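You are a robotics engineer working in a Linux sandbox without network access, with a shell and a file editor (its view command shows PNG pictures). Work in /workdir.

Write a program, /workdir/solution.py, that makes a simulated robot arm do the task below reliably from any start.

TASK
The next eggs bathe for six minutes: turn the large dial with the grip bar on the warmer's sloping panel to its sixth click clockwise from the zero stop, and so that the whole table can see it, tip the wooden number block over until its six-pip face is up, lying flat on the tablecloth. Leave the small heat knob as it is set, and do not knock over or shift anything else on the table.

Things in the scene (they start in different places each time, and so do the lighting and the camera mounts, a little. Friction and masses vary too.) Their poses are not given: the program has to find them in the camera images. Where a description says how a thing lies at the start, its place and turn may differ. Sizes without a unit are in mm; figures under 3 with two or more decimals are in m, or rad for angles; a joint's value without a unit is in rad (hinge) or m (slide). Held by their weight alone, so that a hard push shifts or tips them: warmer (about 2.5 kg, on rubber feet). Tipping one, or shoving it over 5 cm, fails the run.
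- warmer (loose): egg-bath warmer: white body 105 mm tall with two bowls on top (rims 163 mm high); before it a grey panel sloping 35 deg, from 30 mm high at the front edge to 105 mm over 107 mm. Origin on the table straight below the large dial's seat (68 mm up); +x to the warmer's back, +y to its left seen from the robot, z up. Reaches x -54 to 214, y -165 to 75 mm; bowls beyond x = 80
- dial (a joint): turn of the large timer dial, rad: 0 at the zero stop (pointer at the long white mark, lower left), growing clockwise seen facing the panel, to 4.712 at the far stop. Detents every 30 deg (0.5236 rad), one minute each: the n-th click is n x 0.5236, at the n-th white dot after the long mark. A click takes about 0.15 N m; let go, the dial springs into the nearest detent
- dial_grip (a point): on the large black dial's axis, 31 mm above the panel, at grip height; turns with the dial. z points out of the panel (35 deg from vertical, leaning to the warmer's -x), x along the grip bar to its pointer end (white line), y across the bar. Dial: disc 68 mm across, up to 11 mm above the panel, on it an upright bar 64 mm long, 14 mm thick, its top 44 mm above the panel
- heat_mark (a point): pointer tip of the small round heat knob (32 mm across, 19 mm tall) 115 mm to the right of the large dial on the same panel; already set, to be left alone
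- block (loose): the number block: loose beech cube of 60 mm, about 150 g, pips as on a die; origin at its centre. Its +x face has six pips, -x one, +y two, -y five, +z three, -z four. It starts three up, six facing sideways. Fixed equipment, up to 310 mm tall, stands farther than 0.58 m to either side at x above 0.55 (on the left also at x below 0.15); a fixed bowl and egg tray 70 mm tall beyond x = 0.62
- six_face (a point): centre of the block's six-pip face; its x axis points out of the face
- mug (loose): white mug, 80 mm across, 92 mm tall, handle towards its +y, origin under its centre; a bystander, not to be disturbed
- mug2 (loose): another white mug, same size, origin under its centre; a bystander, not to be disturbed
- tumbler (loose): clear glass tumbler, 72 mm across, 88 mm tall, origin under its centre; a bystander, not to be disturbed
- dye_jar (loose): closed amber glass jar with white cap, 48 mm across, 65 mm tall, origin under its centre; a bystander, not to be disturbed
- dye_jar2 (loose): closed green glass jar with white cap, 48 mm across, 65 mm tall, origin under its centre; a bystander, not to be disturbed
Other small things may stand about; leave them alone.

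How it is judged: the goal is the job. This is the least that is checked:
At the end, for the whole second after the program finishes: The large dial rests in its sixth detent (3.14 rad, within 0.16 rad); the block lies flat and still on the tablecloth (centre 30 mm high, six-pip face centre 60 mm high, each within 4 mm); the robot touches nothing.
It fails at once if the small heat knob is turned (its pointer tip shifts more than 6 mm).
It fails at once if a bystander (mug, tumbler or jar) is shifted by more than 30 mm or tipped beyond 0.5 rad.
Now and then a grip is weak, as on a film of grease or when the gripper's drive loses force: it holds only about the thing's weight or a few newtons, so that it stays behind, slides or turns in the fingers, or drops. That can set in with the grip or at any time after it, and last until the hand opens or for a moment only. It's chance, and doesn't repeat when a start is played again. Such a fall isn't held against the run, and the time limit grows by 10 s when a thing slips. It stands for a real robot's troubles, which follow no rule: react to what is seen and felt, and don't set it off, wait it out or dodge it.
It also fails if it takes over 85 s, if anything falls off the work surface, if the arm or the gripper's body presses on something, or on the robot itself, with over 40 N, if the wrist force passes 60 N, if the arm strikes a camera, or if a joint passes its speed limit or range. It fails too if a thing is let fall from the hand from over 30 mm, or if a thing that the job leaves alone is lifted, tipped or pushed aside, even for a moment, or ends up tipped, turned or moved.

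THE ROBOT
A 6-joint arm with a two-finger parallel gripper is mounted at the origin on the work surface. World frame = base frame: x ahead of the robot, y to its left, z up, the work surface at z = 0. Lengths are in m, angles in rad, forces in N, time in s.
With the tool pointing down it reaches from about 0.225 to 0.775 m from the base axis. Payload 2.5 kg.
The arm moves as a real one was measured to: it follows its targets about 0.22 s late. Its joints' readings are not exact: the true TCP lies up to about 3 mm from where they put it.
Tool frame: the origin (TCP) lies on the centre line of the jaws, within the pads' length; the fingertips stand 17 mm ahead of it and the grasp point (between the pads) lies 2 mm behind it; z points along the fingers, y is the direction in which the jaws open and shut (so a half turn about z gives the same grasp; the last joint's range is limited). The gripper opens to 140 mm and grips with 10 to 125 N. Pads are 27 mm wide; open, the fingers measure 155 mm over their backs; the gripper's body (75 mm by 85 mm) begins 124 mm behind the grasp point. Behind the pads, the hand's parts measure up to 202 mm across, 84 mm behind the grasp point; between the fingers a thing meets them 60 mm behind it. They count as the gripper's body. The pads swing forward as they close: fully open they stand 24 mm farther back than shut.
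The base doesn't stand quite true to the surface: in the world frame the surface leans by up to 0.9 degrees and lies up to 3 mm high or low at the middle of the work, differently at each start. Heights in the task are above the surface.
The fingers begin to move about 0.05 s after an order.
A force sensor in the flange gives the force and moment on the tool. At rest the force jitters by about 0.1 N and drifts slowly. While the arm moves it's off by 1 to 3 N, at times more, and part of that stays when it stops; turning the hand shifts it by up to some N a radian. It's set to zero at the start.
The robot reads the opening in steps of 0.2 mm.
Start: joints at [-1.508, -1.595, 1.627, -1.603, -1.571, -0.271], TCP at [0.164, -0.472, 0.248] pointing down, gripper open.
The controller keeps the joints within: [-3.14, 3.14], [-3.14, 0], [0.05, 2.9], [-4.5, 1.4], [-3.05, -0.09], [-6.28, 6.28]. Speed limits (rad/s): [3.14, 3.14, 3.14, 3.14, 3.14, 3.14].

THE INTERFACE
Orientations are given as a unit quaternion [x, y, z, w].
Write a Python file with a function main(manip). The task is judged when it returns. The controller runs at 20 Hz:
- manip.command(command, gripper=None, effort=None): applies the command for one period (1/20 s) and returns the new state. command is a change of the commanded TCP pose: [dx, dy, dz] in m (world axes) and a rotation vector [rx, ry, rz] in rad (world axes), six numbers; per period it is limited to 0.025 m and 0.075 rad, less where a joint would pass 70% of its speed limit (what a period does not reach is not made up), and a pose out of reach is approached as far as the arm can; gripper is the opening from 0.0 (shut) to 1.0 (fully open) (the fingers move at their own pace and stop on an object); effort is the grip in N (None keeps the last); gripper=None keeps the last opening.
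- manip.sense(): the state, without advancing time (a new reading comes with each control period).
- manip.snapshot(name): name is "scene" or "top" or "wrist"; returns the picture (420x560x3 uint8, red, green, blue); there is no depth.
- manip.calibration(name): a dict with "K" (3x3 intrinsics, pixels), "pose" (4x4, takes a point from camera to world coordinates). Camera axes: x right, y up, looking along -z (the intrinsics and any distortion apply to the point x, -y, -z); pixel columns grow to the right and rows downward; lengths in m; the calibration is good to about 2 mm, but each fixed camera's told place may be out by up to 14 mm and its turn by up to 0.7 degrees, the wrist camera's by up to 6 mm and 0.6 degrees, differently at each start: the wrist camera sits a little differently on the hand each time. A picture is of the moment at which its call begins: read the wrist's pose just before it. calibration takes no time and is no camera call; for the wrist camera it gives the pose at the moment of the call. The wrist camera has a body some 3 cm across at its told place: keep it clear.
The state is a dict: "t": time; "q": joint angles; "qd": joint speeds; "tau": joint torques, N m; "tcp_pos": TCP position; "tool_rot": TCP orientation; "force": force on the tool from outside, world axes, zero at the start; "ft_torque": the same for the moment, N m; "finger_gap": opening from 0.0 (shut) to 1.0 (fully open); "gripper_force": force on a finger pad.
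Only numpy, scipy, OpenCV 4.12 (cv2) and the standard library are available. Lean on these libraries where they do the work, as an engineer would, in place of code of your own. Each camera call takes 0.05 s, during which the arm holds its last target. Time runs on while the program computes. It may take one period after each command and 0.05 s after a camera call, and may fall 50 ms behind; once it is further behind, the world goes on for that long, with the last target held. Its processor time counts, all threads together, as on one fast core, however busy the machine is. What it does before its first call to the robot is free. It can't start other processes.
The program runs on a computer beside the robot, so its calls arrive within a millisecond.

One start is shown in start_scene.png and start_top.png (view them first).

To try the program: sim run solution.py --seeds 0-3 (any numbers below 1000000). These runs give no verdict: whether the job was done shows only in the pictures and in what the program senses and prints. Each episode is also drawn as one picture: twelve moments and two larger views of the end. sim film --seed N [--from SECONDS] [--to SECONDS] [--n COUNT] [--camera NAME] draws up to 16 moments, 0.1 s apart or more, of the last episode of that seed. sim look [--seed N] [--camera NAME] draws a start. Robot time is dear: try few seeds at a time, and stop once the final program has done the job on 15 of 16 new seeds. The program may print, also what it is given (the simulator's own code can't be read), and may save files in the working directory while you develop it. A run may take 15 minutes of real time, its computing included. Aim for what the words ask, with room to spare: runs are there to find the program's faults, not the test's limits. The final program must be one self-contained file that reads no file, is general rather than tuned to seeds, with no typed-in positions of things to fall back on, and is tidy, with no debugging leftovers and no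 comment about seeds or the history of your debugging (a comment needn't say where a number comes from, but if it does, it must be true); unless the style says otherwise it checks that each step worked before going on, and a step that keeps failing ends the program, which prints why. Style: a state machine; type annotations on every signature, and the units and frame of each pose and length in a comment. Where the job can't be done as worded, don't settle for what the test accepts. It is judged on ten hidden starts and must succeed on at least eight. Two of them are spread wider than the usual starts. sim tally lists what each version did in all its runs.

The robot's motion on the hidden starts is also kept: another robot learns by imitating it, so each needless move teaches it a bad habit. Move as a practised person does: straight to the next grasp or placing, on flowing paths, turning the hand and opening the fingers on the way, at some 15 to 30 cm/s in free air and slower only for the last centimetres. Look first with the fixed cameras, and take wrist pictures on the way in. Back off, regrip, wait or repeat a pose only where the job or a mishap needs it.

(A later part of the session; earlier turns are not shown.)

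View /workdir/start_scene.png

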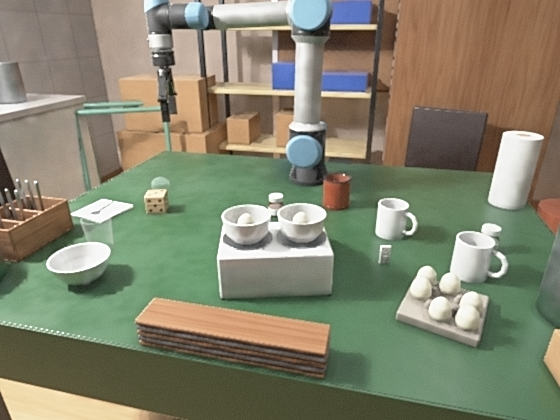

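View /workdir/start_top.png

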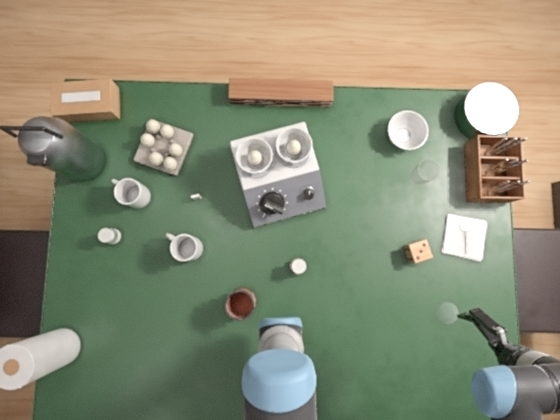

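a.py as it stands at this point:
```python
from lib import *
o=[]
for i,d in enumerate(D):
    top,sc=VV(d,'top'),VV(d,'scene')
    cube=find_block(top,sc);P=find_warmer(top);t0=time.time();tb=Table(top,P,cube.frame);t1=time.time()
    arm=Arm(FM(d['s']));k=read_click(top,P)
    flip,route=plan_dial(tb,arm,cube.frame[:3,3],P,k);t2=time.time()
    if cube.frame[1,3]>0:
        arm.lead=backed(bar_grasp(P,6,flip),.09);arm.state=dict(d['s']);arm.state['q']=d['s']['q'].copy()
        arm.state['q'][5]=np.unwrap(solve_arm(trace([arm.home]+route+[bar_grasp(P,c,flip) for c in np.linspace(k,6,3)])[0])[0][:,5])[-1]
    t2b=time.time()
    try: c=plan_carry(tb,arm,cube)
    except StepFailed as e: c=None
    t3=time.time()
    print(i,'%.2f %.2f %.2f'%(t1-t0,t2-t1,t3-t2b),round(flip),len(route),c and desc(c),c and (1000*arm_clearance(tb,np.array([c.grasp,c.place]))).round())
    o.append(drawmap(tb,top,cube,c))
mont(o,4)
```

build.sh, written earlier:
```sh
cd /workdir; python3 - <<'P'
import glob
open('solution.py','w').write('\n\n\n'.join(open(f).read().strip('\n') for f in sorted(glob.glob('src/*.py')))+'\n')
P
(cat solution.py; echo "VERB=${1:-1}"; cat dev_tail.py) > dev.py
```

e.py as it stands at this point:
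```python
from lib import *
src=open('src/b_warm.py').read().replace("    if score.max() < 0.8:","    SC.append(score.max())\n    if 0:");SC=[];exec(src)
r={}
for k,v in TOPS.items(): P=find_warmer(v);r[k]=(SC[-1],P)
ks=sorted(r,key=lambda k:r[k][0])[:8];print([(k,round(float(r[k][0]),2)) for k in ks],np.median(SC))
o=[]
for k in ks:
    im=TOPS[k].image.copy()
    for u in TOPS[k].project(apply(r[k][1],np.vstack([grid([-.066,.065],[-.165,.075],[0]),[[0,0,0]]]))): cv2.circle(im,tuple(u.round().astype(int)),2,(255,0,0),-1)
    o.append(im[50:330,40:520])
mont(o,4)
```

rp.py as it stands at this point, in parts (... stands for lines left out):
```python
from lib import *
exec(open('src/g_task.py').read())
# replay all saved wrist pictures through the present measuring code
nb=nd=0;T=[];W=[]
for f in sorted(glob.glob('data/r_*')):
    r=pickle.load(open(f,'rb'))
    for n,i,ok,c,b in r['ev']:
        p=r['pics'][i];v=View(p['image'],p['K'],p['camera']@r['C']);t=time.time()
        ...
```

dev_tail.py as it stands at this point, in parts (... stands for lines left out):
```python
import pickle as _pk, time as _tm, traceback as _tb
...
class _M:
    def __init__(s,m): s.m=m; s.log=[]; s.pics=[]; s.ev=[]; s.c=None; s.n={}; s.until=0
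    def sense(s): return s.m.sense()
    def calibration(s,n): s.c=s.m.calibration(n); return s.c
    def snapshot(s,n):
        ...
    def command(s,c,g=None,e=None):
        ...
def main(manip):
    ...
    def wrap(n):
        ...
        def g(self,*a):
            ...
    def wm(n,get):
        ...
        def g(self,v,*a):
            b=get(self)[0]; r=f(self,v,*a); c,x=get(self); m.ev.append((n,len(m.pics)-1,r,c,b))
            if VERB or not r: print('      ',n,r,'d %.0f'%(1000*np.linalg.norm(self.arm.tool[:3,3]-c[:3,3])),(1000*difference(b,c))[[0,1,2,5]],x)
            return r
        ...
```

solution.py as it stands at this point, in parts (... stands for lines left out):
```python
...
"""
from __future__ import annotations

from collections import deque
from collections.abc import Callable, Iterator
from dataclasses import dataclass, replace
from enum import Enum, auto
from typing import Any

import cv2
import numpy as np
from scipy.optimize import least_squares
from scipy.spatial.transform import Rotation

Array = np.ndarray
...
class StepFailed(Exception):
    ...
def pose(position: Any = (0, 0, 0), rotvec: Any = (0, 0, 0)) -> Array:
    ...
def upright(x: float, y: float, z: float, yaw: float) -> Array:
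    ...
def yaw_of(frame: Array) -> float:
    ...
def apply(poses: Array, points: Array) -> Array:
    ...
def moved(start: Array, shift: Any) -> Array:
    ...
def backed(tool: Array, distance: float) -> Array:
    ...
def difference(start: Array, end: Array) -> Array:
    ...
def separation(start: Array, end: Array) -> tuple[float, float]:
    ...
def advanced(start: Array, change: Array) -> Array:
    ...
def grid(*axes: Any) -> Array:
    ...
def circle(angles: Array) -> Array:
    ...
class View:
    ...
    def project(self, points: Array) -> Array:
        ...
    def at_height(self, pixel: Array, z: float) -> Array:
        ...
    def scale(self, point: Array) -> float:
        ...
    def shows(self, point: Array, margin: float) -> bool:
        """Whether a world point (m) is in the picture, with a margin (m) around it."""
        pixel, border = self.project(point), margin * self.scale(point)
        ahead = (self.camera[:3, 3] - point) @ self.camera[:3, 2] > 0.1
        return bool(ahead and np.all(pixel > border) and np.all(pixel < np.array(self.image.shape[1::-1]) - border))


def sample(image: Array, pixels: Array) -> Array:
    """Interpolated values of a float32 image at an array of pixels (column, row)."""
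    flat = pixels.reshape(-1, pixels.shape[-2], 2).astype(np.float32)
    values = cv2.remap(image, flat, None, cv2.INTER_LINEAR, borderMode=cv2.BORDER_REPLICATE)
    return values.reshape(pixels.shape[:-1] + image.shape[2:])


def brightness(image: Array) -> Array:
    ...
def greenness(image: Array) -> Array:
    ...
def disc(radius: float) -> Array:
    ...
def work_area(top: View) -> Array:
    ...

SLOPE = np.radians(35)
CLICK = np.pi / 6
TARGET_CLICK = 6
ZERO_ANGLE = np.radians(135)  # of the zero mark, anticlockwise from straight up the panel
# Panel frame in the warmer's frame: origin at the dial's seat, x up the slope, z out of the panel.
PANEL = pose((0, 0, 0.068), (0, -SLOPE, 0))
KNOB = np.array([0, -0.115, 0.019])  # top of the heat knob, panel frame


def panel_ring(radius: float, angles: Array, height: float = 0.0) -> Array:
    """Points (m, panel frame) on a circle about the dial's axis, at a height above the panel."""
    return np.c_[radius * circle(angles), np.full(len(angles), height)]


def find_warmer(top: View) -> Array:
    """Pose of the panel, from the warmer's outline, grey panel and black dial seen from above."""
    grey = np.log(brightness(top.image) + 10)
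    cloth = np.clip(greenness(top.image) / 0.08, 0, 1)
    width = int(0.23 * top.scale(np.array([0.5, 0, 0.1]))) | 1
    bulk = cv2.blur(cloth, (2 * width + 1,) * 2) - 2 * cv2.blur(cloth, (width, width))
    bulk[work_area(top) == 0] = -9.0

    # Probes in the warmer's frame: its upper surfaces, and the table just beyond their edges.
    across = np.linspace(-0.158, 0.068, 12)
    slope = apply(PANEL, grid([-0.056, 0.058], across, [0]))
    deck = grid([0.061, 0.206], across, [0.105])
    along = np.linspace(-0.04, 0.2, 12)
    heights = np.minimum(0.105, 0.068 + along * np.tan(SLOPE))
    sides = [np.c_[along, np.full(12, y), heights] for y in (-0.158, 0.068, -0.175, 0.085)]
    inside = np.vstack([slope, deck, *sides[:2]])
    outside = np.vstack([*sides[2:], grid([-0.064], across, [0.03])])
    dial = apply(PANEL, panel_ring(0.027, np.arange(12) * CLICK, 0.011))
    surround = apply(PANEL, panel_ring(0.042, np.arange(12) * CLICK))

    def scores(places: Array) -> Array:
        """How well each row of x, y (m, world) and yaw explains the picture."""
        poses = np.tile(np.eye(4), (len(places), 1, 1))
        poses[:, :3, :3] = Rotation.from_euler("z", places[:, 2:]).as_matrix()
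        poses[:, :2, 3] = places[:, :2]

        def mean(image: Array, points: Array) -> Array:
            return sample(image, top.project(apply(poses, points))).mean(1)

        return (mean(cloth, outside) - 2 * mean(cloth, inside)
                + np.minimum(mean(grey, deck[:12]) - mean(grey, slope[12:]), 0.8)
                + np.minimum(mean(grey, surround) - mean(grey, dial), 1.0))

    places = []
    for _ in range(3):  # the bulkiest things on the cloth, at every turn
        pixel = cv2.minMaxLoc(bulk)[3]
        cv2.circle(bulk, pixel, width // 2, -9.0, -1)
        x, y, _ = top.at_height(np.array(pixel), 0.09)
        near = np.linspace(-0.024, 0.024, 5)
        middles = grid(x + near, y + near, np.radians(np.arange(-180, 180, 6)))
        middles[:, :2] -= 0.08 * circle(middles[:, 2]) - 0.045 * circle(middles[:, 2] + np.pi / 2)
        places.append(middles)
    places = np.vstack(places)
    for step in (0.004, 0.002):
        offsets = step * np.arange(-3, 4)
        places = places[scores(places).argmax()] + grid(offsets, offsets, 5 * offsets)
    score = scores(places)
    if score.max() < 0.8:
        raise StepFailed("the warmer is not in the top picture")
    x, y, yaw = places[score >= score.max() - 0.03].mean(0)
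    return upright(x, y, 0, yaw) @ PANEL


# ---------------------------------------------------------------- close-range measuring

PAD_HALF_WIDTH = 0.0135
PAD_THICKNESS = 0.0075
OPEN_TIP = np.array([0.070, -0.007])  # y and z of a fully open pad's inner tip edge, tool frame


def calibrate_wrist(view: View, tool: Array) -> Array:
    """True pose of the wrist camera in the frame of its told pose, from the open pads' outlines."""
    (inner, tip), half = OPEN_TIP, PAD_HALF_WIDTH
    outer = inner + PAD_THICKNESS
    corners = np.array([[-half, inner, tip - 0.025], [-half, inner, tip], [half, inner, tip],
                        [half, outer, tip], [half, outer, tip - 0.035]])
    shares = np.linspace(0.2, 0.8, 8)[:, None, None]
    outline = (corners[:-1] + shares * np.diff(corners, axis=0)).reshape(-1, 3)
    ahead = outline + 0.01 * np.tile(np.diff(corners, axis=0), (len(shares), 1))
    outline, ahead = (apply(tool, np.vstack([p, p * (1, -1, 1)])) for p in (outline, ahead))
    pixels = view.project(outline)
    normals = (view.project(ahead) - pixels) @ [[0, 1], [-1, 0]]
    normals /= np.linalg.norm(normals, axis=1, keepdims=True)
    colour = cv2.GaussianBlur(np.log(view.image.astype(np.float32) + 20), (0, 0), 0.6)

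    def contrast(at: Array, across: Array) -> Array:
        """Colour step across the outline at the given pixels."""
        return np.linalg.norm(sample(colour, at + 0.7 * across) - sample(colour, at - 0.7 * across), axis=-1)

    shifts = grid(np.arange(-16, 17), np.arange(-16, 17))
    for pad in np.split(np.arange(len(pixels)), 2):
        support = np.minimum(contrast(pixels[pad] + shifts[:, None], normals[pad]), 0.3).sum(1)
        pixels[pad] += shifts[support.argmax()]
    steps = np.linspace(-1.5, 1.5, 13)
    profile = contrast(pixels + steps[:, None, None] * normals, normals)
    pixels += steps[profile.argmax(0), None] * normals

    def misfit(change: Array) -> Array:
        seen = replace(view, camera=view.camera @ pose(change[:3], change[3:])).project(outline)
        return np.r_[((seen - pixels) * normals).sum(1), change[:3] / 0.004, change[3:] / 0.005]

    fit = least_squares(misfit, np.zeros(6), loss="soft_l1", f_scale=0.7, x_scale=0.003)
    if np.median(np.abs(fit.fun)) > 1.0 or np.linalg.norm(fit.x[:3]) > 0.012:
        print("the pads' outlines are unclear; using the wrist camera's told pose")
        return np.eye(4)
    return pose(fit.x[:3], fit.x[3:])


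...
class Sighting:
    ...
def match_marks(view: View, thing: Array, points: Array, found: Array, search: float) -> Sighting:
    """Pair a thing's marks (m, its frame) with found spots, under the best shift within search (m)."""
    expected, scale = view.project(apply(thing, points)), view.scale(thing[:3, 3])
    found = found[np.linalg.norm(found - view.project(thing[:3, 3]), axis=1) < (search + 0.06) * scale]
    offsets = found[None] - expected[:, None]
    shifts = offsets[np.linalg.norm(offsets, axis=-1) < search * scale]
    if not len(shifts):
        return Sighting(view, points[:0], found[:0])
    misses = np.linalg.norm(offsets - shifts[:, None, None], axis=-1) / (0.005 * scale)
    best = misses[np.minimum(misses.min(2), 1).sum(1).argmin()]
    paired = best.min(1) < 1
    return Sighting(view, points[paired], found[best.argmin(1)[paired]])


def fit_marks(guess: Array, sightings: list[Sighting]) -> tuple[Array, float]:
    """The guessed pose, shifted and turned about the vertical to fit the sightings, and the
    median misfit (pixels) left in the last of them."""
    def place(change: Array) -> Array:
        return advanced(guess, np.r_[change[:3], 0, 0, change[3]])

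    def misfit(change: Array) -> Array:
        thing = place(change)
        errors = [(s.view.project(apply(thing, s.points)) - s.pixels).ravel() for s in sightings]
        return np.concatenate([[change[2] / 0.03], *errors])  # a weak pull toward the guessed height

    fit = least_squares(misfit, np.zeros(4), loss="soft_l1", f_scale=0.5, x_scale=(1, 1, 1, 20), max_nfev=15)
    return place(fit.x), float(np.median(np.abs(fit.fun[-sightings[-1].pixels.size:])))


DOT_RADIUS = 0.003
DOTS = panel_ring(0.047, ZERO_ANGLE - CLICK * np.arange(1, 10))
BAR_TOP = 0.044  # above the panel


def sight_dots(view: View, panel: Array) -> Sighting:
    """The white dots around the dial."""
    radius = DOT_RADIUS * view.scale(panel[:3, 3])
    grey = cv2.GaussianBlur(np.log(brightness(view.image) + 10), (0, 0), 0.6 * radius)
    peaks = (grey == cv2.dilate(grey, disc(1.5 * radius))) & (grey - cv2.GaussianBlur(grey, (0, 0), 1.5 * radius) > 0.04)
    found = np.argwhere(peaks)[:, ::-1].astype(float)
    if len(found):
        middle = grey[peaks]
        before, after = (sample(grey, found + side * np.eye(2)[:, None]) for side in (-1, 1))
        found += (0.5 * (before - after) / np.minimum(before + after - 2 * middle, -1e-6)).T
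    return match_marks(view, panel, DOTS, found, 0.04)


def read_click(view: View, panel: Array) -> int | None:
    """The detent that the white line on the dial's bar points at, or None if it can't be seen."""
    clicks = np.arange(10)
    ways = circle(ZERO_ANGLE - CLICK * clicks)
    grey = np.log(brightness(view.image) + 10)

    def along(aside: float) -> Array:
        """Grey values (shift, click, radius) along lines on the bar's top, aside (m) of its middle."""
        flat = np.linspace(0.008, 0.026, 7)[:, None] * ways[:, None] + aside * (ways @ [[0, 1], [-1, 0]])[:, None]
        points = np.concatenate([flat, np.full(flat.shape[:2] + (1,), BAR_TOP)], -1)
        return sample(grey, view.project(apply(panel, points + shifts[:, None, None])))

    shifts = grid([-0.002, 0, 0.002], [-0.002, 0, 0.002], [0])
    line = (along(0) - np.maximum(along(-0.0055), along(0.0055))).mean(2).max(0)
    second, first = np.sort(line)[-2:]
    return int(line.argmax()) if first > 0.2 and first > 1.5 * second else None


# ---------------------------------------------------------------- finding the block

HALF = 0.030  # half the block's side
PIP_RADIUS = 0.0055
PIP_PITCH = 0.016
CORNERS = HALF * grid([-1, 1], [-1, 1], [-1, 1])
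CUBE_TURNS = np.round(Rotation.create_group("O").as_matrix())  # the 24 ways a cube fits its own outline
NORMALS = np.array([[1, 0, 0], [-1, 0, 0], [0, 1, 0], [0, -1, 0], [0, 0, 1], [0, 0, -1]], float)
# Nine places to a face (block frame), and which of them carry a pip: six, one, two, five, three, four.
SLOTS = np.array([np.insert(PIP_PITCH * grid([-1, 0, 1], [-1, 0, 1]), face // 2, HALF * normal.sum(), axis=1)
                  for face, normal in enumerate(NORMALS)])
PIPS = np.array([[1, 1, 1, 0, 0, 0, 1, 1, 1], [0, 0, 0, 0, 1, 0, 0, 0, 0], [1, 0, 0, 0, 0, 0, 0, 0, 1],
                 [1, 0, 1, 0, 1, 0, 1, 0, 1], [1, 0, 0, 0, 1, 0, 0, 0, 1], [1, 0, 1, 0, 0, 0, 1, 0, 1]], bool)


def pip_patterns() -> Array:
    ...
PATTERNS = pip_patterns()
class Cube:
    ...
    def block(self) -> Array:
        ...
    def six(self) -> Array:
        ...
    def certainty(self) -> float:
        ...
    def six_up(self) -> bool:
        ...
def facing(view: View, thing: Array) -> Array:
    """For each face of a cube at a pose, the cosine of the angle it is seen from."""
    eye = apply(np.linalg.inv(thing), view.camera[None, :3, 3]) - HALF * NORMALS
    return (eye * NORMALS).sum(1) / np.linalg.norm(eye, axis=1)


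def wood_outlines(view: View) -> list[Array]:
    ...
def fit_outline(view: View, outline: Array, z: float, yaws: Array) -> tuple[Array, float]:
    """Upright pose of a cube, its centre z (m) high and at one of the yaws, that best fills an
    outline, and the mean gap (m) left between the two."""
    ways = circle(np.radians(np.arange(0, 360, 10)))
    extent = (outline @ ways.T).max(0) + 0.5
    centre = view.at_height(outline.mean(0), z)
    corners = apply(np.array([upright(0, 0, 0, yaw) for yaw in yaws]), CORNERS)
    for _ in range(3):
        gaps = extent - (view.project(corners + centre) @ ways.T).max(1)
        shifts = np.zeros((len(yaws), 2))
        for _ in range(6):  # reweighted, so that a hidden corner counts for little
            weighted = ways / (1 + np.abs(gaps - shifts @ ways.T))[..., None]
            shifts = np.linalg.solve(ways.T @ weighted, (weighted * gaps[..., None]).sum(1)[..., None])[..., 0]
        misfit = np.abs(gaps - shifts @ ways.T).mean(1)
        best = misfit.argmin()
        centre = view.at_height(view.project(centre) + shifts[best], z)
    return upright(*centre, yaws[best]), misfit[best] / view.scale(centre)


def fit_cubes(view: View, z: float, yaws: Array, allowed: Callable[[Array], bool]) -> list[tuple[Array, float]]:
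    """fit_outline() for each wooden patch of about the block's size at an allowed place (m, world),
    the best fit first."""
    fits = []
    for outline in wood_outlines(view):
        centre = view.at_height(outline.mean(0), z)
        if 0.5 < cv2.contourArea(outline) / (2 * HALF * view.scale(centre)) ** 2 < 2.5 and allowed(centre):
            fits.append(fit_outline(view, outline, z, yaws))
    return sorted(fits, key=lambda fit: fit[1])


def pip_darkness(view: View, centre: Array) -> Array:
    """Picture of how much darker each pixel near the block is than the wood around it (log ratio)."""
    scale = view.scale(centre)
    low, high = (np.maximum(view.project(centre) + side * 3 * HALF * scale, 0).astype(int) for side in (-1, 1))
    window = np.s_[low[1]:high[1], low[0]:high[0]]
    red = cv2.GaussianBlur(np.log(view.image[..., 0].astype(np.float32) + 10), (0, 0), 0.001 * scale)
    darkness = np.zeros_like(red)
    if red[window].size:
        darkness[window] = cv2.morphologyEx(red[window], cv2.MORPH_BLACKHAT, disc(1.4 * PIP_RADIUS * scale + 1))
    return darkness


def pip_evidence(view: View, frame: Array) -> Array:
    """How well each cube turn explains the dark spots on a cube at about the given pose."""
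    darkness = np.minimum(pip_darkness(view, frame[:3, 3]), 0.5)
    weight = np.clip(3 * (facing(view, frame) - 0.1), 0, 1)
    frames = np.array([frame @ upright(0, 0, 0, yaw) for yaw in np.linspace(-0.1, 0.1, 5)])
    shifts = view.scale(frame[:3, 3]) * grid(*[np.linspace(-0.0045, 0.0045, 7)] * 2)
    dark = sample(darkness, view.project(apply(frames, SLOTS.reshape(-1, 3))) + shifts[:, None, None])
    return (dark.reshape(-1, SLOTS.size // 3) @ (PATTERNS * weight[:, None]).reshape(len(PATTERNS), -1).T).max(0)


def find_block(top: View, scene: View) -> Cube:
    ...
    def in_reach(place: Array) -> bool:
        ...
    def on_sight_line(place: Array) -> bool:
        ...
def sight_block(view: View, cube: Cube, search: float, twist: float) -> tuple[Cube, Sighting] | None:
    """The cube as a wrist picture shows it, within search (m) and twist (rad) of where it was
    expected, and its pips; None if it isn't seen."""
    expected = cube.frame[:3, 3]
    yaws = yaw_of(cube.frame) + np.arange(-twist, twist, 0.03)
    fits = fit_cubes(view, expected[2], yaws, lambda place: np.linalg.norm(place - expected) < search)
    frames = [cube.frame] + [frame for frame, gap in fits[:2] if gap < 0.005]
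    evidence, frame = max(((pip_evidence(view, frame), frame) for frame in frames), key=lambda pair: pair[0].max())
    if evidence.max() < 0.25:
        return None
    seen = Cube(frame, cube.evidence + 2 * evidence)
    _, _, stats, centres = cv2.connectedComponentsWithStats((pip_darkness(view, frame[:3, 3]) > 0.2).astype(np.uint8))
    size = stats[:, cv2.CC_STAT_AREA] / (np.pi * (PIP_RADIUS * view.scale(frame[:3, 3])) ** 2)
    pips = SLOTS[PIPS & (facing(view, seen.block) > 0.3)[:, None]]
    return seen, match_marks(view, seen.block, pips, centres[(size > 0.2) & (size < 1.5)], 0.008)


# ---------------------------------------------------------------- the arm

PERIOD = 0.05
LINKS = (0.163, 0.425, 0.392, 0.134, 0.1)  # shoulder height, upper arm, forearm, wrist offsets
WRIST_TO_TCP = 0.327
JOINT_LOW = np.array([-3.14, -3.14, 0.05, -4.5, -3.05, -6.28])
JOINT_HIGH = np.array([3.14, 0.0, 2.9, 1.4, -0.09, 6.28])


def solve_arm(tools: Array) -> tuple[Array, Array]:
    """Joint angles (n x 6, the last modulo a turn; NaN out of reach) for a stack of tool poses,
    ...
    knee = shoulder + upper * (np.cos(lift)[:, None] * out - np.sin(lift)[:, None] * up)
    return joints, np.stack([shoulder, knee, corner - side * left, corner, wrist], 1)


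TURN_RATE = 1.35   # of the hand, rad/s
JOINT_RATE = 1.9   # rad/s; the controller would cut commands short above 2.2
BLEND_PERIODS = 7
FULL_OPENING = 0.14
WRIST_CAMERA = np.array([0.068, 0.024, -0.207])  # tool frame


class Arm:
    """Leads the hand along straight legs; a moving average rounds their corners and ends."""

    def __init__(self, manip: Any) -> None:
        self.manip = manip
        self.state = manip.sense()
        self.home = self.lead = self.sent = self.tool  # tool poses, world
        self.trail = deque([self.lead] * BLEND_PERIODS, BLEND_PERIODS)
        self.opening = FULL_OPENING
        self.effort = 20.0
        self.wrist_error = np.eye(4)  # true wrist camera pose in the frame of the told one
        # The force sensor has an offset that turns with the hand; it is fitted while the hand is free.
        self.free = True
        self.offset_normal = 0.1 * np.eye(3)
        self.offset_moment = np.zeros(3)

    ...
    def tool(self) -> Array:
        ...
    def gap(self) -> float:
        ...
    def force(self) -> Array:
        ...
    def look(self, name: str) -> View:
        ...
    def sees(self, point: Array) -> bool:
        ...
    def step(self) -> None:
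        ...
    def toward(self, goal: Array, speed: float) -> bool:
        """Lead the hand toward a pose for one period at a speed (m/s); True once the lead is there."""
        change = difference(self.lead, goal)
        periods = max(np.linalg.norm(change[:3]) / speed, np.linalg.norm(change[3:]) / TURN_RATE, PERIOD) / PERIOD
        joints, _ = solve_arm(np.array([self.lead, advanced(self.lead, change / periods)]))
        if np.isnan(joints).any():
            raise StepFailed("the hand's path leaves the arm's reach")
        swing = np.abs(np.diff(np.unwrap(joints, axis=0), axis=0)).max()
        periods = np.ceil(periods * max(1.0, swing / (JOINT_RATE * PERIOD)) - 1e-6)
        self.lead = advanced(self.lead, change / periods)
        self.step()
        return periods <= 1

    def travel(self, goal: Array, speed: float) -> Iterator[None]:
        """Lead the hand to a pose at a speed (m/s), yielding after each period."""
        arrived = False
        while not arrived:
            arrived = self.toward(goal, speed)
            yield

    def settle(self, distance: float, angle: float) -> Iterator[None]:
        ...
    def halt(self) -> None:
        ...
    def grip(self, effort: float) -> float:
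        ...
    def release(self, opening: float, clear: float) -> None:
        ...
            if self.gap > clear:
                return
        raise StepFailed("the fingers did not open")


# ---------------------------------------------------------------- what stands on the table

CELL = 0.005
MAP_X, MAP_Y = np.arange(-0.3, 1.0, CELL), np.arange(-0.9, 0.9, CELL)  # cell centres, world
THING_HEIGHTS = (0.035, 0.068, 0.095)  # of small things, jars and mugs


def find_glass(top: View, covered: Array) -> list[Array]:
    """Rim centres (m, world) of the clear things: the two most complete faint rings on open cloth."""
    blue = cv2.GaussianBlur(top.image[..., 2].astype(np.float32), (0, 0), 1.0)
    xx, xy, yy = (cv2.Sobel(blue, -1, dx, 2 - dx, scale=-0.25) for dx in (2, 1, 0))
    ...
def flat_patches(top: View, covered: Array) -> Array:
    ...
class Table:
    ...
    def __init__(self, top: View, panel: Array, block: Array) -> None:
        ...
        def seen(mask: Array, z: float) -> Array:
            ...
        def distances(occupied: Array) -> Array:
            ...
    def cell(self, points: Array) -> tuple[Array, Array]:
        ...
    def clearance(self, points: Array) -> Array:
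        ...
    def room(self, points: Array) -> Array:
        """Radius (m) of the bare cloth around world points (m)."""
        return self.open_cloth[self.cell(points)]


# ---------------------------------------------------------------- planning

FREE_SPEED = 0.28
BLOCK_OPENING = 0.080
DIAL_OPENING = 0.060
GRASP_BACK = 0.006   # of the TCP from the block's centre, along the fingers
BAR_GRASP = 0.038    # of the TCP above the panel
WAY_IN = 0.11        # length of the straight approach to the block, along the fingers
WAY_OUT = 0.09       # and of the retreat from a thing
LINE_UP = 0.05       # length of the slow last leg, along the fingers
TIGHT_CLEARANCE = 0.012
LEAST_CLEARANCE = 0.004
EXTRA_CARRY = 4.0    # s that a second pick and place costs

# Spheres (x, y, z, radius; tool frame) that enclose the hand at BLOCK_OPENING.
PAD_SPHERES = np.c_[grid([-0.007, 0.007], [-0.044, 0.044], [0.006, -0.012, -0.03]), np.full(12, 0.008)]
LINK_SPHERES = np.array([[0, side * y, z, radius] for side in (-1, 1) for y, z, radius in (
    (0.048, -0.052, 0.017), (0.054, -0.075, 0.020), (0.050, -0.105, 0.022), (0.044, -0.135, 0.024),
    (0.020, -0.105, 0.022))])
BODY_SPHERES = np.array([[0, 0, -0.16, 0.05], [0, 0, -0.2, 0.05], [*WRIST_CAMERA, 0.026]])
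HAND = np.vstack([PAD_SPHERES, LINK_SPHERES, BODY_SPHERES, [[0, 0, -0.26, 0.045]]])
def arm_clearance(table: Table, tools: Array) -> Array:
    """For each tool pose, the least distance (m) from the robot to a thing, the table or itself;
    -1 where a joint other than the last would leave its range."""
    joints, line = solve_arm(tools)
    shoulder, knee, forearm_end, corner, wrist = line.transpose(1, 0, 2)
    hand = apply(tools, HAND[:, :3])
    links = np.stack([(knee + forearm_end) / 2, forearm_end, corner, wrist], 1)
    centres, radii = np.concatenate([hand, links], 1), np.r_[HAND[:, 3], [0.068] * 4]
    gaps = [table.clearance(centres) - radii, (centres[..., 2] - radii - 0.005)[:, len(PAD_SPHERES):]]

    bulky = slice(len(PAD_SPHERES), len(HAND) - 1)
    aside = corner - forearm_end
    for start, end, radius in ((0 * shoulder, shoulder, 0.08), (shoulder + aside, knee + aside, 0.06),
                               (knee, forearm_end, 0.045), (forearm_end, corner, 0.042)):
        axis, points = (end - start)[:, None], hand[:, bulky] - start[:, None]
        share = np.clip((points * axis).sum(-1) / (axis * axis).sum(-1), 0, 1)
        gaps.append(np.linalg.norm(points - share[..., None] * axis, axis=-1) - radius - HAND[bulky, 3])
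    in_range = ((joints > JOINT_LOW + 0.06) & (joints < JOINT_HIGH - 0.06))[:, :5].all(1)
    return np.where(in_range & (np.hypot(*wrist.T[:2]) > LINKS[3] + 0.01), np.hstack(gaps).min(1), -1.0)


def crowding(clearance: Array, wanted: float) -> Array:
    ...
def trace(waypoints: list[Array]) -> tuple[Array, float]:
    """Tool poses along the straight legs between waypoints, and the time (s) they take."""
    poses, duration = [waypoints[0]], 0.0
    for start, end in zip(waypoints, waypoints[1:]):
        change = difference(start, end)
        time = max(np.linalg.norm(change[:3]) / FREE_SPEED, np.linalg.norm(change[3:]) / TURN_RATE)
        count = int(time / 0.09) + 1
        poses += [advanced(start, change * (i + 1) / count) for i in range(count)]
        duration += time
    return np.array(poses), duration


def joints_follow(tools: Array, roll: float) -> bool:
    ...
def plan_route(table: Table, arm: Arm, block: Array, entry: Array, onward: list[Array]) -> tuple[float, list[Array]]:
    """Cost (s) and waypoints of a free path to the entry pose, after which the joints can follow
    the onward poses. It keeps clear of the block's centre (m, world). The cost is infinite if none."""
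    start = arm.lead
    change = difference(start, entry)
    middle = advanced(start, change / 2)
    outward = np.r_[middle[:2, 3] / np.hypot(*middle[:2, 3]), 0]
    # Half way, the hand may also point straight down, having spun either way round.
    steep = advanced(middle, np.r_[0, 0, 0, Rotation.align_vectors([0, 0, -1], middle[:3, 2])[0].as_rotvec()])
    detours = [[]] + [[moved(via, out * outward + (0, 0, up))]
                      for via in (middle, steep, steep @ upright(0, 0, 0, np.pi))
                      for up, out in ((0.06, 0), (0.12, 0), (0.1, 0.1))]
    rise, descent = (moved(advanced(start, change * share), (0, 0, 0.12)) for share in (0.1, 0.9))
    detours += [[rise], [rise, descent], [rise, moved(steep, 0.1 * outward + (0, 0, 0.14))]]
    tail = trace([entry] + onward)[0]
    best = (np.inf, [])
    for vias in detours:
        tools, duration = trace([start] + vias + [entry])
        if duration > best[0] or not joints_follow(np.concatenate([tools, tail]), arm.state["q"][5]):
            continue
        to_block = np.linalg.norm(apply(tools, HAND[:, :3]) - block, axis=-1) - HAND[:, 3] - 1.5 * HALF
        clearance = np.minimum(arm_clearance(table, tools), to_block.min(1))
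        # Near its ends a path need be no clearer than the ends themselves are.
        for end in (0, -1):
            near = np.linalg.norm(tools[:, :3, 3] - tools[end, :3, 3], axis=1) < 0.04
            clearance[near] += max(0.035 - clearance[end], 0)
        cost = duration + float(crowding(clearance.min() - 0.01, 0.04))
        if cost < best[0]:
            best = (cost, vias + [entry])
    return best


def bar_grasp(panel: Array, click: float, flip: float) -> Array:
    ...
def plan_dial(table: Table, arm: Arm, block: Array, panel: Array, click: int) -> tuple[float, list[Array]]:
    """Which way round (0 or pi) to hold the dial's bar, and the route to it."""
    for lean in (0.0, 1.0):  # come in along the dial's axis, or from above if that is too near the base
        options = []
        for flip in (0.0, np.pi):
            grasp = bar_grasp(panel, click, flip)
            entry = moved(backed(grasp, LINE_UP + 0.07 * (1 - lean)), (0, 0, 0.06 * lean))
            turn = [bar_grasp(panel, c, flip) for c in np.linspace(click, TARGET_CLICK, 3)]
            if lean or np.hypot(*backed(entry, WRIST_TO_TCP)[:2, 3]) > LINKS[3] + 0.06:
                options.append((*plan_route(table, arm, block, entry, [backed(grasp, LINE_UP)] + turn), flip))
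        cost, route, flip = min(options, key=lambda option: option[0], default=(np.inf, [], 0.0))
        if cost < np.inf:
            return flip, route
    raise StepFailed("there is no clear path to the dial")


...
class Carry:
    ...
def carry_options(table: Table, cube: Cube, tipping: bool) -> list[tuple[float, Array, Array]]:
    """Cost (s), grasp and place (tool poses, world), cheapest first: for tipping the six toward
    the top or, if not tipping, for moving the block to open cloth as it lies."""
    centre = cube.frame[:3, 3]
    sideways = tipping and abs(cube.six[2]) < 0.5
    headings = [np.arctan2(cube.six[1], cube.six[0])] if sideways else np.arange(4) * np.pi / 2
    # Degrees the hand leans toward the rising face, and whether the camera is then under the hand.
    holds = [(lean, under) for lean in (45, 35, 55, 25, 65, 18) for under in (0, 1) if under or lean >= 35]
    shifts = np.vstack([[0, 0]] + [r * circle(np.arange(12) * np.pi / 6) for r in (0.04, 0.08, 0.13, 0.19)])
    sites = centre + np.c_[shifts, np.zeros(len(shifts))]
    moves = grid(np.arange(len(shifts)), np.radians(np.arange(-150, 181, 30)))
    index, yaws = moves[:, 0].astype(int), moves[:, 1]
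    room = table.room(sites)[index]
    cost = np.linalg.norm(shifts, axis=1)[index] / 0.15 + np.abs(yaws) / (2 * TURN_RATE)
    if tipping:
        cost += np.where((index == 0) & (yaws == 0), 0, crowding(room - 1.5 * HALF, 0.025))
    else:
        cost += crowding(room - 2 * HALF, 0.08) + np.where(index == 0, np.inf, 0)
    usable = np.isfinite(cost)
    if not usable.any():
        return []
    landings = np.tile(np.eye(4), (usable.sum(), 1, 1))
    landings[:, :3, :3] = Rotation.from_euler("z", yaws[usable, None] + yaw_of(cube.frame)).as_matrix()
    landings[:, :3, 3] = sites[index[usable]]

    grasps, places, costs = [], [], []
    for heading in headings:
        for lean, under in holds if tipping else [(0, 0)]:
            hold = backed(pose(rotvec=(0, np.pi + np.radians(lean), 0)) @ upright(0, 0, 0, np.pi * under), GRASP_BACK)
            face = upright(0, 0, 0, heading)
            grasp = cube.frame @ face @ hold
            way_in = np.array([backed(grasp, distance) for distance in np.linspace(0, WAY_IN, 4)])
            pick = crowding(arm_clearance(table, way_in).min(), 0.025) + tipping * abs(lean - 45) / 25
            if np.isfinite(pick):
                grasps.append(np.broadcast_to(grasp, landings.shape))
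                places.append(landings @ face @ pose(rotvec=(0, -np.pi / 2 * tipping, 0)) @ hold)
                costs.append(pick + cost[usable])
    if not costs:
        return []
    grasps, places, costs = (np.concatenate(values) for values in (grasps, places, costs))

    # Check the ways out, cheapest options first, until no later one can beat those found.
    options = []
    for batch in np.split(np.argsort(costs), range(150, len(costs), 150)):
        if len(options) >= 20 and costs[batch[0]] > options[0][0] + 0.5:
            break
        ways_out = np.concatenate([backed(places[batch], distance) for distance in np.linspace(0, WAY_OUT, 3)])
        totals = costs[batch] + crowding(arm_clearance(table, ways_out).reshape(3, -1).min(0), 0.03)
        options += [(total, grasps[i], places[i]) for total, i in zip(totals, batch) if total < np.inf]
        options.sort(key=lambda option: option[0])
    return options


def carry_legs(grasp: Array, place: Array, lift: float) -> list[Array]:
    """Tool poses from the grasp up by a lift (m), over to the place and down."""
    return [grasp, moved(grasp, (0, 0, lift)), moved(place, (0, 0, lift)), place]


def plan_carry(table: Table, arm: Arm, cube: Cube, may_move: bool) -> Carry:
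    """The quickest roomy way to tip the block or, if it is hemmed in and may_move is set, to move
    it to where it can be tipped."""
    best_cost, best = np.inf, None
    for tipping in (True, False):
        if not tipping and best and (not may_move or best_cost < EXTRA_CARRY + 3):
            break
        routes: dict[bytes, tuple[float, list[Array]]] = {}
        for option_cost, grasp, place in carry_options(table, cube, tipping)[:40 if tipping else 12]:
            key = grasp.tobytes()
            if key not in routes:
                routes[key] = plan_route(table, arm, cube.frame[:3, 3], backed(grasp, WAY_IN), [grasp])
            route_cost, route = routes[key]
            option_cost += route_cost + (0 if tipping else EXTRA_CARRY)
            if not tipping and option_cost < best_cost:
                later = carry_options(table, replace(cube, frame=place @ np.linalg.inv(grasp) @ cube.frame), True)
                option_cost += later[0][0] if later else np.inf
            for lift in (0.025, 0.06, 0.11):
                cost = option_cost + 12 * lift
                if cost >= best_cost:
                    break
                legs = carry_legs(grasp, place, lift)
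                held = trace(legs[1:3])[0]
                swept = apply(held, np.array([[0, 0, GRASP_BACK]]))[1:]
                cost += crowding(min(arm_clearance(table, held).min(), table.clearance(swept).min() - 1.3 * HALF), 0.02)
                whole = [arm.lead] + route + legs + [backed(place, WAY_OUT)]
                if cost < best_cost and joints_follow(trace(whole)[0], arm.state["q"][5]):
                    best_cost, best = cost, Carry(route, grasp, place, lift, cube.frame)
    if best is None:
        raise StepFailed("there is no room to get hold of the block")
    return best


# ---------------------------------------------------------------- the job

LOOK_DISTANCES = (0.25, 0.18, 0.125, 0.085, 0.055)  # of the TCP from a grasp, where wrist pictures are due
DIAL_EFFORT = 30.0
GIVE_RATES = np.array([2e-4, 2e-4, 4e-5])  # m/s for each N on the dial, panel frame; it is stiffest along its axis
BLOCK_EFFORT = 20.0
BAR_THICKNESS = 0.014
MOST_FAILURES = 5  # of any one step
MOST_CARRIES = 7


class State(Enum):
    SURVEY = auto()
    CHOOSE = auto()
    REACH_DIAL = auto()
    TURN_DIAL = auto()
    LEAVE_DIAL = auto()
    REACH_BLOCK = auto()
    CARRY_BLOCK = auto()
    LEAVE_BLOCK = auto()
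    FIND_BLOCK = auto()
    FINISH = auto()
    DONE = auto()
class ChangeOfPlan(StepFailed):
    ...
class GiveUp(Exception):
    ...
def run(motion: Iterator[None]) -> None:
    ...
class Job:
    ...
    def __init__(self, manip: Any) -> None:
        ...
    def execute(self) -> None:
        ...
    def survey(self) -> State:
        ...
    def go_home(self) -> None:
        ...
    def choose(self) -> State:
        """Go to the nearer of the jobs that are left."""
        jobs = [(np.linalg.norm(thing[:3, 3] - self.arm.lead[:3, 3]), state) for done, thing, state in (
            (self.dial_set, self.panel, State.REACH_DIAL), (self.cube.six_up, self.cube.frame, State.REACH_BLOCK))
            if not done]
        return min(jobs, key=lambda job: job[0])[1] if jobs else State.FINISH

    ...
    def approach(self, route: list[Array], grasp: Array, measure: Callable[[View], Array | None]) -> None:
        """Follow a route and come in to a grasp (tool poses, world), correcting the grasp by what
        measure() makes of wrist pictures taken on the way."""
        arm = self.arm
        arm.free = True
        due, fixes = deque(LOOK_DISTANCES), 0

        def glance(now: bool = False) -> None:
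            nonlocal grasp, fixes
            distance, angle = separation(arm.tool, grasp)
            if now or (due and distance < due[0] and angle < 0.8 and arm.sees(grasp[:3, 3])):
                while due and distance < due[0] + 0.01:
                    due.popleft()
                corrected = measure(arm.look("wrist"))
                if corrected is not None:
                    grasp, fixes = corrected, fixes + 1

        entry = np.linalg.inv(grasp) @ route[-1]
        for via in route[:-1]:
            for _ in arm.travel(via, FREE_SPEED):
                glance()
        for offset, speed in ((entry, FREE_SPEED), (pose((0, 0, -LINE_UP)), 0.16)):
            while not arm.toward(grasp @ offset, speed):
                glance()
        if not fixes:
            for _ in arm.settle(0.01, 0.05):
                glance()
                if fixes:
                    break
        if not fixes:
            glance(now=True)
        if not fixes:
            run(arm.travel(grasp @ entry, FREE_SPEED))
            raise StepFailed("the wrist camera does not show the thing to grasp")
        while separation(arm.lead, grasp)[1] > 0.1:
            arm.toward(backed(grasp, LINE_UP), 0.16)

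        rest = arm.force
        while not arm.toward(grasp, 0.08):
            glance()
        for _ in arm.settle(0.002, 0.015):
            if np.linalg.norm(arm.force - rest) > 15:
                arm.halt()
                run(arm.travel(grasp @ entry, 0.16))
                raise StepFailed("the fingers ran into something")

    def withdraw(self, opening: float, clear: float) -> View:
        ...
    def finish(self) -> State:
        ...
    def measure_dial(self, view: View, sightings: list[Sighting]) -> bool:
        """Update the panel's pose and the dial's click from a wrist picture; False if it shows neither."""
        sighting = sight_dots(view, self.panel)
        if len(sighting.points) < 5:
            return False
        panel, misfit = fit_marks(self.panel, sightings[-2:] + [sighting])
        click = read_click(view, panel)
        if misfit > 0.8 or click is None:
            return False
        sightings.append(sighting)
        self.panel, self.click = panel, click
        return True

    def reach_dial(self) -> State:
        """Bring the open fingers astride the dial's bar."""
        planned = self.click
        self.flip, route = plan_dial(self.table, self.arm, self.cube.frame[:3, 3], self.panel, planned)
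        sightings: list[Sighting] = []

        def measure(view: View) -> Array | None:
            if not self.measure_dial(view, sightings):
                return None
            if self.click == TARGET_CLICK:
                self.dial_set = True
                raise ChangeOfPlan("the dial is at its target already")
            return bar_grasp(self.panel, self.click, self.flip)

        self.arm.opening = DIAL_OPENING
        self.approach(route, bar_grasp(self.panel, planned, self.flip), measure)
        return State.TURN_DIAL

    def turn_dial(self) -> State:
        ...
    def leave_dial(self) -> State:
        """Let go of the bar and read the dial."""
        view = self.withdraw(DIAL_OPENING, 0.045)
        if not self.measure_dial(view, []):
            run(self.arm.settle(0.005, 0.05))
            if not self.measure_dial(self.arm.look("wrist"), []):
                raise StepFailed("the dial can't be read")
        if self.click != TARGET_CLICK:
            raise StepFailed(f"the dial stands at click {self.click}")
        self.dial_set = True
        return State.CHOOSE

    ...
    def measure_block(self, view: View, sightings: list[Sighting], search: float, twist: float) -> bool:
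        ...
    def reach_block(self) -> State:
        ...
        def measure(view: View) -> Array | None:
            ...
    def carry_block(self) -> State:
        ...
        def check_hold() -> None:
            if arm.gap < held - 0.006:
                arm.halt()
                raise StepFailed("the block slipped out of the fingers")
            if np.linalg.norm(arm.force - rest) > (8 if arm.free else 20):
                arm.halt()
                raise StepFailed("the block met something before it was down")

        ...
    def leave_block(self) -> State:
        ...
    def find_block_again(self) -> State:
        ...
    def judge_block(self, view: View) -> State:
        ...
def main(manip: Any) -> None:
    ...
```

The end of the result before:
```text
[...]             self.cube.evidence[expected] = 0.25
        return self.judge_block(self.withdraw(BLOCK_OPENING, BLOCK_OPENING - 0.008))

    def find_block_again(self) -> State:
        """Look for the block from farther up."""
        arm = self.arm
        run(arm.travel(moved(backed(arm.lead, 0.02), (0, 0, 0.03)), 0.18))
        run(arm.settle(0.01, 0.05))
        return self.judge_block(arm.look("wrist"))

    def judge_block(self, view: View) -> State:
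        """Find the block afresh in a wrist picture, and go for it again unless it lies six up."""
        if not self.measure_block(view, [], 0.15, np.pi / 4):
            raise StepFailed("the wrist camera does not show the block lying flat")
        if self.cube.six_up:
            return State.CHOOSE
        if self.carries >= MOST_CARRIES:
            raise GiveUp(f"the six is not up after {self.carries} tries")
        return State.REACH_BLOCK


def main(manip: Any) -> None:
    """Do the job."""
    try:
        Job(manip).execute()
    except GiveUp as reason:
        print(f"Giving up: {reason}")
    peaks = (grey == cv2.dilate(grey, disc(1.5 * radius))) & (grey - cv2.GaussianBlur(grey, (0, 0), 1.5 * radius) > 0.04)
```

```bash
cd /workdir; python3 - <<'E'
def R(a,b):
    global s
    assert s.count(a)==1,a
    s=s.replace(a,b)
def cut(a,b):
    global s
    s=s[:s.index(a)]+s[s.index(b):]
s=open('src/a_head.py').read()
i=s.index("\n    def shows");j=s.index("\n\ndef sample");s=s[:i]+s[j:]
R("from typing import Any","from operator import itemgetter\nfrom typing import Any")
open('src/a_head.py','w').write(s)
s=open('src/b_warm.py').read()
R("KNOB = np.array([0, -0.115, 0.019])  # top of the heat knob, panel frame\n","")
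R("Pose of the panel, from","Pose of the panel (world), from")
R("        middles[:, :2] -= 0.08","        # from the middle of the outline to the warmer's origin\n        middles[:, :2] -= 0.08")
open('src/b_warm.py','w').write(s)
s=open('src/c_wrist.py').read()
R("    peaks = (grey == cv2.dilate(grey, disc(1.5 * radius))) & (grey - cv2.GaussianBlur(grey, (0, 0), 1.5 * radius) > 0.04)","    contrast = grey - cv2.GaussianBlur(grey, (0, 0), 1.5 * radius)\n    peaks = (grey == cv2.dilate(grey, disc(1.5 * radius))) & (contrast > 0.04)")
R("    if len(found):\n","    if len(found):  # refine each peak by a parabola through its neighbours\n")
R("PAD_HALF_WIDTH = 0.0135","PAD_HALF_WIDTH = 0.0135  # m, along the tool's x");R("PAD_THICKNESS = 0.0075","PAD_THICKNESS = 0.0075   # m, along the tool's y")
R("# y and z of a fully","# y and z (m) of a fully")
R("DOT_RADIUS = 0.003","DOT_RADIUS = 0.003  # m");R("np.arange(1, 10))","np.arange(1, 10))  # m, panel frame");R("# above the panel","# m above the panel")
R("The white dots around the dial.","The white dots around the dial, given about where the panel is (pose, world).")
R("or None if it can't be seen.","given the panel's pose (world);\n    None if the line can't be seen.")
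R("points at, given","points at, given")
R("from the open pads' outlines.","from the open pads' outlines\n    in a picture taken at a tool pose (world).")
R("The guessed pose, shifted","The guessed pose (world), shifted")
R('''Pair a thing's marks (m, its frame) with found spots, under the best shift within search (m).''','''Pair the marks (m, own frame) of a thing at a pose (world) with found spots (pixels), under
    the best shift within search (m).''')
open('src/c_wrist.py','w').write(s)
s=open('src/d_block.py').read()
R("# half the block's side","# m, half the block's side");R("PIP_RADIUS = 0.0055","PIP_RADIUS = 0.0055  # m");R("PIP_PITCH = 0.016","PIP_PITCH = 0.016  # m")
R("[-1, 1], [-1, 1], [-1, 1])","[-1, 1], [-1, 1], [-1, 1])  # m, block frame");R("(block frame), and","(m, block frame), and")
R("key=lambda fit: fit[1]","key=itemgetter(1)")
R('''    fits = fit_cubes(view, expected[2], yaws, lambda place: np.linalg.norm(place - expected) < search)
''','''
    def near(place: Array) -> bool:
        return np.linalg.norm(place - expected) < search

    fits = fit_cubes(view, expected[2], yaws, near)
''')
R('''    evidence, frame = max(((pip_evidence(view, frame), frame) for frame in frames), key=lambda pair: pair[0].max())
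''','''    readings = np.array([pip_evidence(view, frame) for frame in frames])
    best = readings.max(1).argmax()
    evidence, frame = readings[best], frames[best]
''')
R("a cube at a pose, the","a cube at a pose (world), the");R("about the given pose.","about the given pose (world).");R("Upright pose of a cube, its","Upright pose (world) of a cube, its")
R("near the block is than the wood around it (log ratio).","near the block's centre (m, world) is than the wood\n    around it, as a log ratio.")
open('src/d_block.py','w').write(s)
s=open('src/e_arm.py').read()
R("PERIOD = 0.05","PERIOD = 0.05  # s");R("# shoulder height,","# m: shoulder height,");R("WRIST_TO_TCP = 0.327","WRIST_TO_TCP = 0.327  # m, along the tool's z");R("FULL_OPENING = 0.14","FULL_OPENING = 0.14  # m");R("-0.207])  # tool frame","-0.207])  # m, tool frame")
R("self.opening = FULL_OPENING","self.opening = FULL_OPENING  # m, as ordered");R("self.effort = 20.0","self.effort = 20.0  # N")
R("toward a pose for one period","toward a pose (world) for one period");R("to a pose at a speed","to a pose (world) at a speed")
open('src/e_arm.py','w').write(s)
s=open('src/f_plan.py').read()
s=s.replace("key=lambda option: option[0]","key=itemgetter(0)")
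R("CELL = 0.005","CELL = 0.005  # m");R("# cell centres, world","# cell centres, m, world");R("# of small things,","# m: small things,")
cut("FREE_SPEED = 0.28","# Spheres (x")
R("# Spheres (x, y, z, radius; tool frame)",'''FREE_SPEED = 0.28        # m/s
BLOCK_OPENING = 0.080    # m between the pads
DIAL_OPENING = 0.060     # m between the pads
GRASP_BACK = 0.006       # m from the TCP to the block's centre, along the tool's z
BAR_GRASP = 0.038        # m from the panel up to the TCP
WAY_IN = 0.11            # m of straight approach to the block, along the tool's z
WAY_OUT = 0.09           # m of straight retreat from a thing, along the tool's z
LINE_UP = 0.05           # m of slow last leg, along the tool's z
LIFTS = (0.022, 0.06, 0.11)  # m that the block may be raised by; turning it takes 0.0125
TIGHT_CLEARANCE = 0.012  # m
LEAST_CLEARANCE = 0.004  # m
EXTRA_CARRY = 4.0        # s that a second pick and place costs

# Spheres (x, y, z, radius; m, tool frame)''')
R("for lift in (0.025, 0.06, 0.11):","for lift in LIFTS:")
R('''            entry = moved(backed(grasp, LINE_UP + 0.07 * (1 - lean)), (0, 0, 0.06 * lean))
''','''            way_in = np.clip(separation(arm.lead, grasp)[0], WAY_OUT, 0.12)
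            entry = moved(backed(grasp, LINE_UP), (0, 0, 0.06)) if from_above else backed(grasp, way_in)
''')
R("for lean in (0.0, 1.0):  #","for from_above in (False, True):  #");R("if lean or np.hypot","if from_above or np.hypot")
R("and the route to it.","and the route (tool poses, world) to it.")
R("For each tool pose, the least","For each tool pose (world), the least");R("Tool poses along the","Tool poses (world) along the");R("Tool poses from the grasp","Tool poses (world) from the grasp")
R("and waypoints of a free path to the entry pose, after which the joints can follow\n    the onward poses. It keeps clear of the block's centre (m, world). The cost is infinite if none.","and waypoints of a free path to the entry, after which the joints can go onward\n    (all tool poses, world). It keeps clear of the block at its centre (m, world). The cost is\n    infinite if there is no such path.")
open('src/f_plan.py','w').write(s)
s=open('src/g_task.py').read()
R("key=lambda job: job[0]","key=itemgetter(0)")
R("  # of the TCP from a grasp,","  # m from the TCP to a grasp,");R("DIAL_EFFORT = 30.0","DIAL_EFFORT = 30.0  # N");R("BLOCK_EFFORT = 20.0","BLOCK_EFFORT = 20.0  # N");R("BAR_THICKNESS = 0.014","BAR_THICKNESS = 0.014  # m")
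R('''        if not fixes:
            for _ in arm.settle(0.01, 0.05):
                glance()
                if fixes:
                    break
        if not fixes:
            glance(now=True)
        if not fixes:
            run(arm.travel(grasp @ entry, FREE_SPEED))
            raise StepFailed("the wrist camera does not show the thing to grasp")
''','''        for period in range(20):  # go no closer without a fix
            if fixes:
                break
            arm.step()
            glance(now=period in (12, 16))
        else:
            run(arm.travel(grasp @ entry, FREE_SPEED))
            raise StepFailed("the wrist camera does not show the thing to grasp")
''')
R('''        while not arm.toward(grasp, 0.08):
            glance()
        for _ in arm.settle(0.002, 0.015):
            if np.linalg.norm(arm.force - rest) > 15:
                arm.halt()
                run(arm.travel(grasp @ entry, 0.16))
                raise StepFailed("the fingers ran into something")
''','''
        def check_free() -> None:
            if np.linalg.norm(arm.force - rest) > 12:
                arm.halt()
                run(arm.travel(backed(arm.lead, LINE_UP), 0.16))
                raise StepFailed("the fingers ran into something")

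        while not arm.toward(grasp, 0.08):
            check_free()
            glance()
        for _ in arm.settle(0.002, 0.015):
            check_free()
''')
R('''-> bool:
        """Update the panel's pose and the dial's click from a wrist picture; False if it shows neither."""''','''-> int | None:
        """Update the panel's pose from a wrist picture and return the dial's click; None if unclear."""''')
R('''        if len(sighting.points) < 5:
            return False''','''        if len(sighting.points) < 5:
            return None''')
R('''click is None:
            return False
        sightings.append(sighting)
        self.panel, self.click = panel, click
        return True''','''click is None:
            return None
        sightings.append(sighting)
        self.panel = panel
        return click''')
a=s.index("        planned = self.click");b=s.index("        return State.TURN_DIAL")
s=s[:a]+'''        self.flip, route = plan_dial(self.table, self.arm, self.cube.frame[:3, 3], self.panel, self.click)
        sightings: list[Sighting] = []
        readings = [self.click]

        def measure(view: View) -> Array | None:
            click = self.measure_dial(view, sightings)
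            if click is None:
                return None
            readings.append(click)
            if click not in (self.click, readings[-2]):  # a new reading has to be confirmed
                return None
            self.click = click
            if click == TARGET_CLICK:
                self.dial_set = True
                raise ChangeOfPlan("the dial is at its target already")
            return bar_grasp(self.panel, click, self.flip)

        self.arm.opening = DIAL_OPENING
        self.approach(route, bar_grasp(self.panel, self.click, self.flip), measure)
'''+s[b:]
R('''        view = self.withdraw(DIAL_OPENING, 0.045)
        if not self.measure_dial(view, []):
            run(self.arm.settle(0.005, 0.05))
            if not self.measure_dial(self.arm.look("wrist"), []):
                raise StepFailed("the dial can't be read")
        if self.click != TARGET_CLICK:
            raise StepFailed(f"the dial stands at click {self.click}")
''','''        click = self.measure_dial(self.withdraw(DIAL_OPENING, 0.045), [])
        if click is None:
            run(self.arm.settle(0.005, 0.05))
            click = self.measure_dial(self.arm.look("wrist"), [])
        if click is None:
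            raise StepFailed("the dial can't be read")
        self.click = click
        if click != TARGET_CLICK:
            raise StepFailed(f"the dial stands at click {click}")
''')
R('''            if np.linalg.norm(arm.force - rest) > (8 if arm.free else 20):
''','''            scraping = arm.free and arm.tool[2, 3] < grasp[2, 3] + 0.03  # where a slid block would touch the cloth
            if np.linalg.norm(arm.force - rest) > (8 if scraping else 20):
''')
s=s.replace("scraping","low")
open('src/g_task.py','w').write(s)
s=open('dev_tail.py').read()
R("r=f(self,v,*a); c,x=get(self); m.ev.append((n,len(m.pics)-1,r,c,b))","r=f(self,v,*a); c,x=get(self); ok=r is not None and r is not False; m.ev.append((n,len(m.pics)-1,ok,c,b))")
R("if VERB or not r:","if VERB or not ok:")
open('dev_tail.py','w').write(s)
E
sh build.sh 0; awk 'length>120' solution.py; grep -n lambda solution.py; python3 - <<'E'
import ast,re
s=open('/workdir/solution.py').read();t=ast.parse(s)
for n in ast.walk(t):
    if isinstance(n,ast.FunctionDef):
        if n.returns is None or any(a.annotation is None and a.arg!='self' for a in n.args.args): print('ann',n.name)
for w in set(re.findall(r'(?:def |class |^)([A-Za-z_]\w+)(?= =|\()',s,re.M)):
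    if len(re.findall(r'\b'+w+r'\b',s))<2: print('unused',w)
E
python3 c.py | grep -c THEN;python3 c.py | grep FAIL; sim run dev.py --seeds 400-403
```

```text
unused main
17
seed 400: ran (16.64 s, 0.34 s of it while the program computed)
  peaks (forces smoothed over 0.04 s; joint_speed as a share of its limit): {'wrist_N': 12.11, 'joint_speed': 0.57}
  printed:
     0.00- 0.49 survey Fmax 0.0 click 1 cert 0.94
     0.49- 3.99 reach_dial Fmax 2.4 
     3.99- 6.89 turn_dial Fmax 19.4 
     6.89- 7.74 leave_dial Fmax 7.2 
           measure_block False d 156 [0. 0. 0. 0.] [1. 0. 0.] 0.94 z 30.0
     7.74-11.44 reach_block Fmax 6.4 (35 az 52 dn)(54 az -98 up)
    11.44-14.09 carry_block Fmax 6.0 
    14.09-14.89 leave_block Fmax 9.2 
    Done: the dial is at its sixth click and the block lies six up
    14.89-15.24 finish Fmax 1.7 
    /workdir/data/r_1799225639619093123.pkl
seed 401: ran (16.87 s, 0.28 s of it while the program computed)
  peaks (forces smoothed over 0.04 s; joint_speed as a share of its limit): {'wrist_N': 16.39, 'joint_speed': 0.41}
  printed:
     0.00- 0.42 survey Fmax 0.0 click 3 cert 0.69
     0.42- 4.53 reach_dial Fmax 2.3 
     4.53- 6.62 turn_dial Fmax 12.0 
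     6.62- 7.47 leave_dial Fmax 4.4 
     7.47-11.72 reach_block Fmax 2.2 (44 az 116 dn)(45 az -64 up)
    11.72-14.32 carry_block Fmax 13.9 
    14.32-15.12 leave_block Fmax 22.4 
    Done: the dial is at its sixth click and the block lies six up
    15.12-15.47 finish Fmax 1.3 
    /workdir/data/r_1799225642357443173.pkl
seed 402: ran (23.32 s, 0.42 s of it while the program computed)
  peaks (forces smoothed over 0.04 s; joint_speed as a share of its limit): {'wrist_N': 16.89, 'joint_speed': 0.55}
  printed:
     0.00- 0.51 survey Fmax 0.0 click 0 cert 0.32
     0.51- 3.71 reach_block Fmax 2.1 (35 az 136 up)(54 az -14 dn)
     3.71- 4.81 carry_block Fmax 10.3 
    CARRY_BLOCK: the block met something before it was down
     4.81- 5.61 leave_block Fmax 9.8 
     5.61- 7.12 reach_block Fmax 2.6 (44 az -38 dn)(45 az 171 up)
    REACH_BLOCK: the six is on another face than it seemed from afar
     7.12-10.07 reach_block Fmax 2.3 (35 az 141 up)(54 az -38 dn)
    10.07-12.72 carry_block Fmax 14.8 
           measure_block False d 51 [0. 0. 0. 0.] [0. 0. 1.] 0.25 z 35.2
    12.72-13.52 leave_block Fmax 22.7 
    LEAVE_BLOCK: the wrist camera does not show the block lying flat
    13.52-14.22 find_block_again Fmax 1.5 
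    14.22-17.37 reach_dial Fmax 1.9 
    17.37-20.72 turn_dial Fmax 12.8 
    20.72-21.57 leave_dial Fmax 5.2 
    Done: the dial is at its sixth click and the block lies six up
    21.57-21.92 finish Fmax 1.1 
    /workdir/data/r_1799225653383159892.pkl
seed 403: ran (16.42 s, 0.28 s of it while the program computed)
  peaks (forces smoothed over 0.04 s; joint_speed as a share of its limit): {'wrist_N': 10.71, 'joint_speed': 0.41}
  printed:
     0.00- 0.42 survey Fmax 0.0 click 1 cert 0.92
     0.42- 4.28 reach_dial Fmax 1.9 
     4.28- 7.17 turn_dial Fmax 15.3 
     7.17- 8.03 leave_dial Fmax 6.7 
     8.03-11.38 reach_block Fmax 6.6 (44 az 126 dn)(45 az -54 up)
    11.38-13.88 carry_block Fmax 6.9 
    13.88-14.68 leave_block Fmax 14.4 
    Done: the dial is at its sixth click and the block lies six up
    14.68-15.03 finish Fmax 2.0 
    /workdir/data/r_1799225639301871237.pkl
seed 400 drawn, picture: /workdir/pics/film_43_400.png
seed 401 drawn, picture: /workdir/pics/film_43_401.png
seed 402 drawn, picture: /workdir/pics/film_43_402.png
seed 403 drawn, picture: /workdir/pics/film_43_403.png
4 run
```

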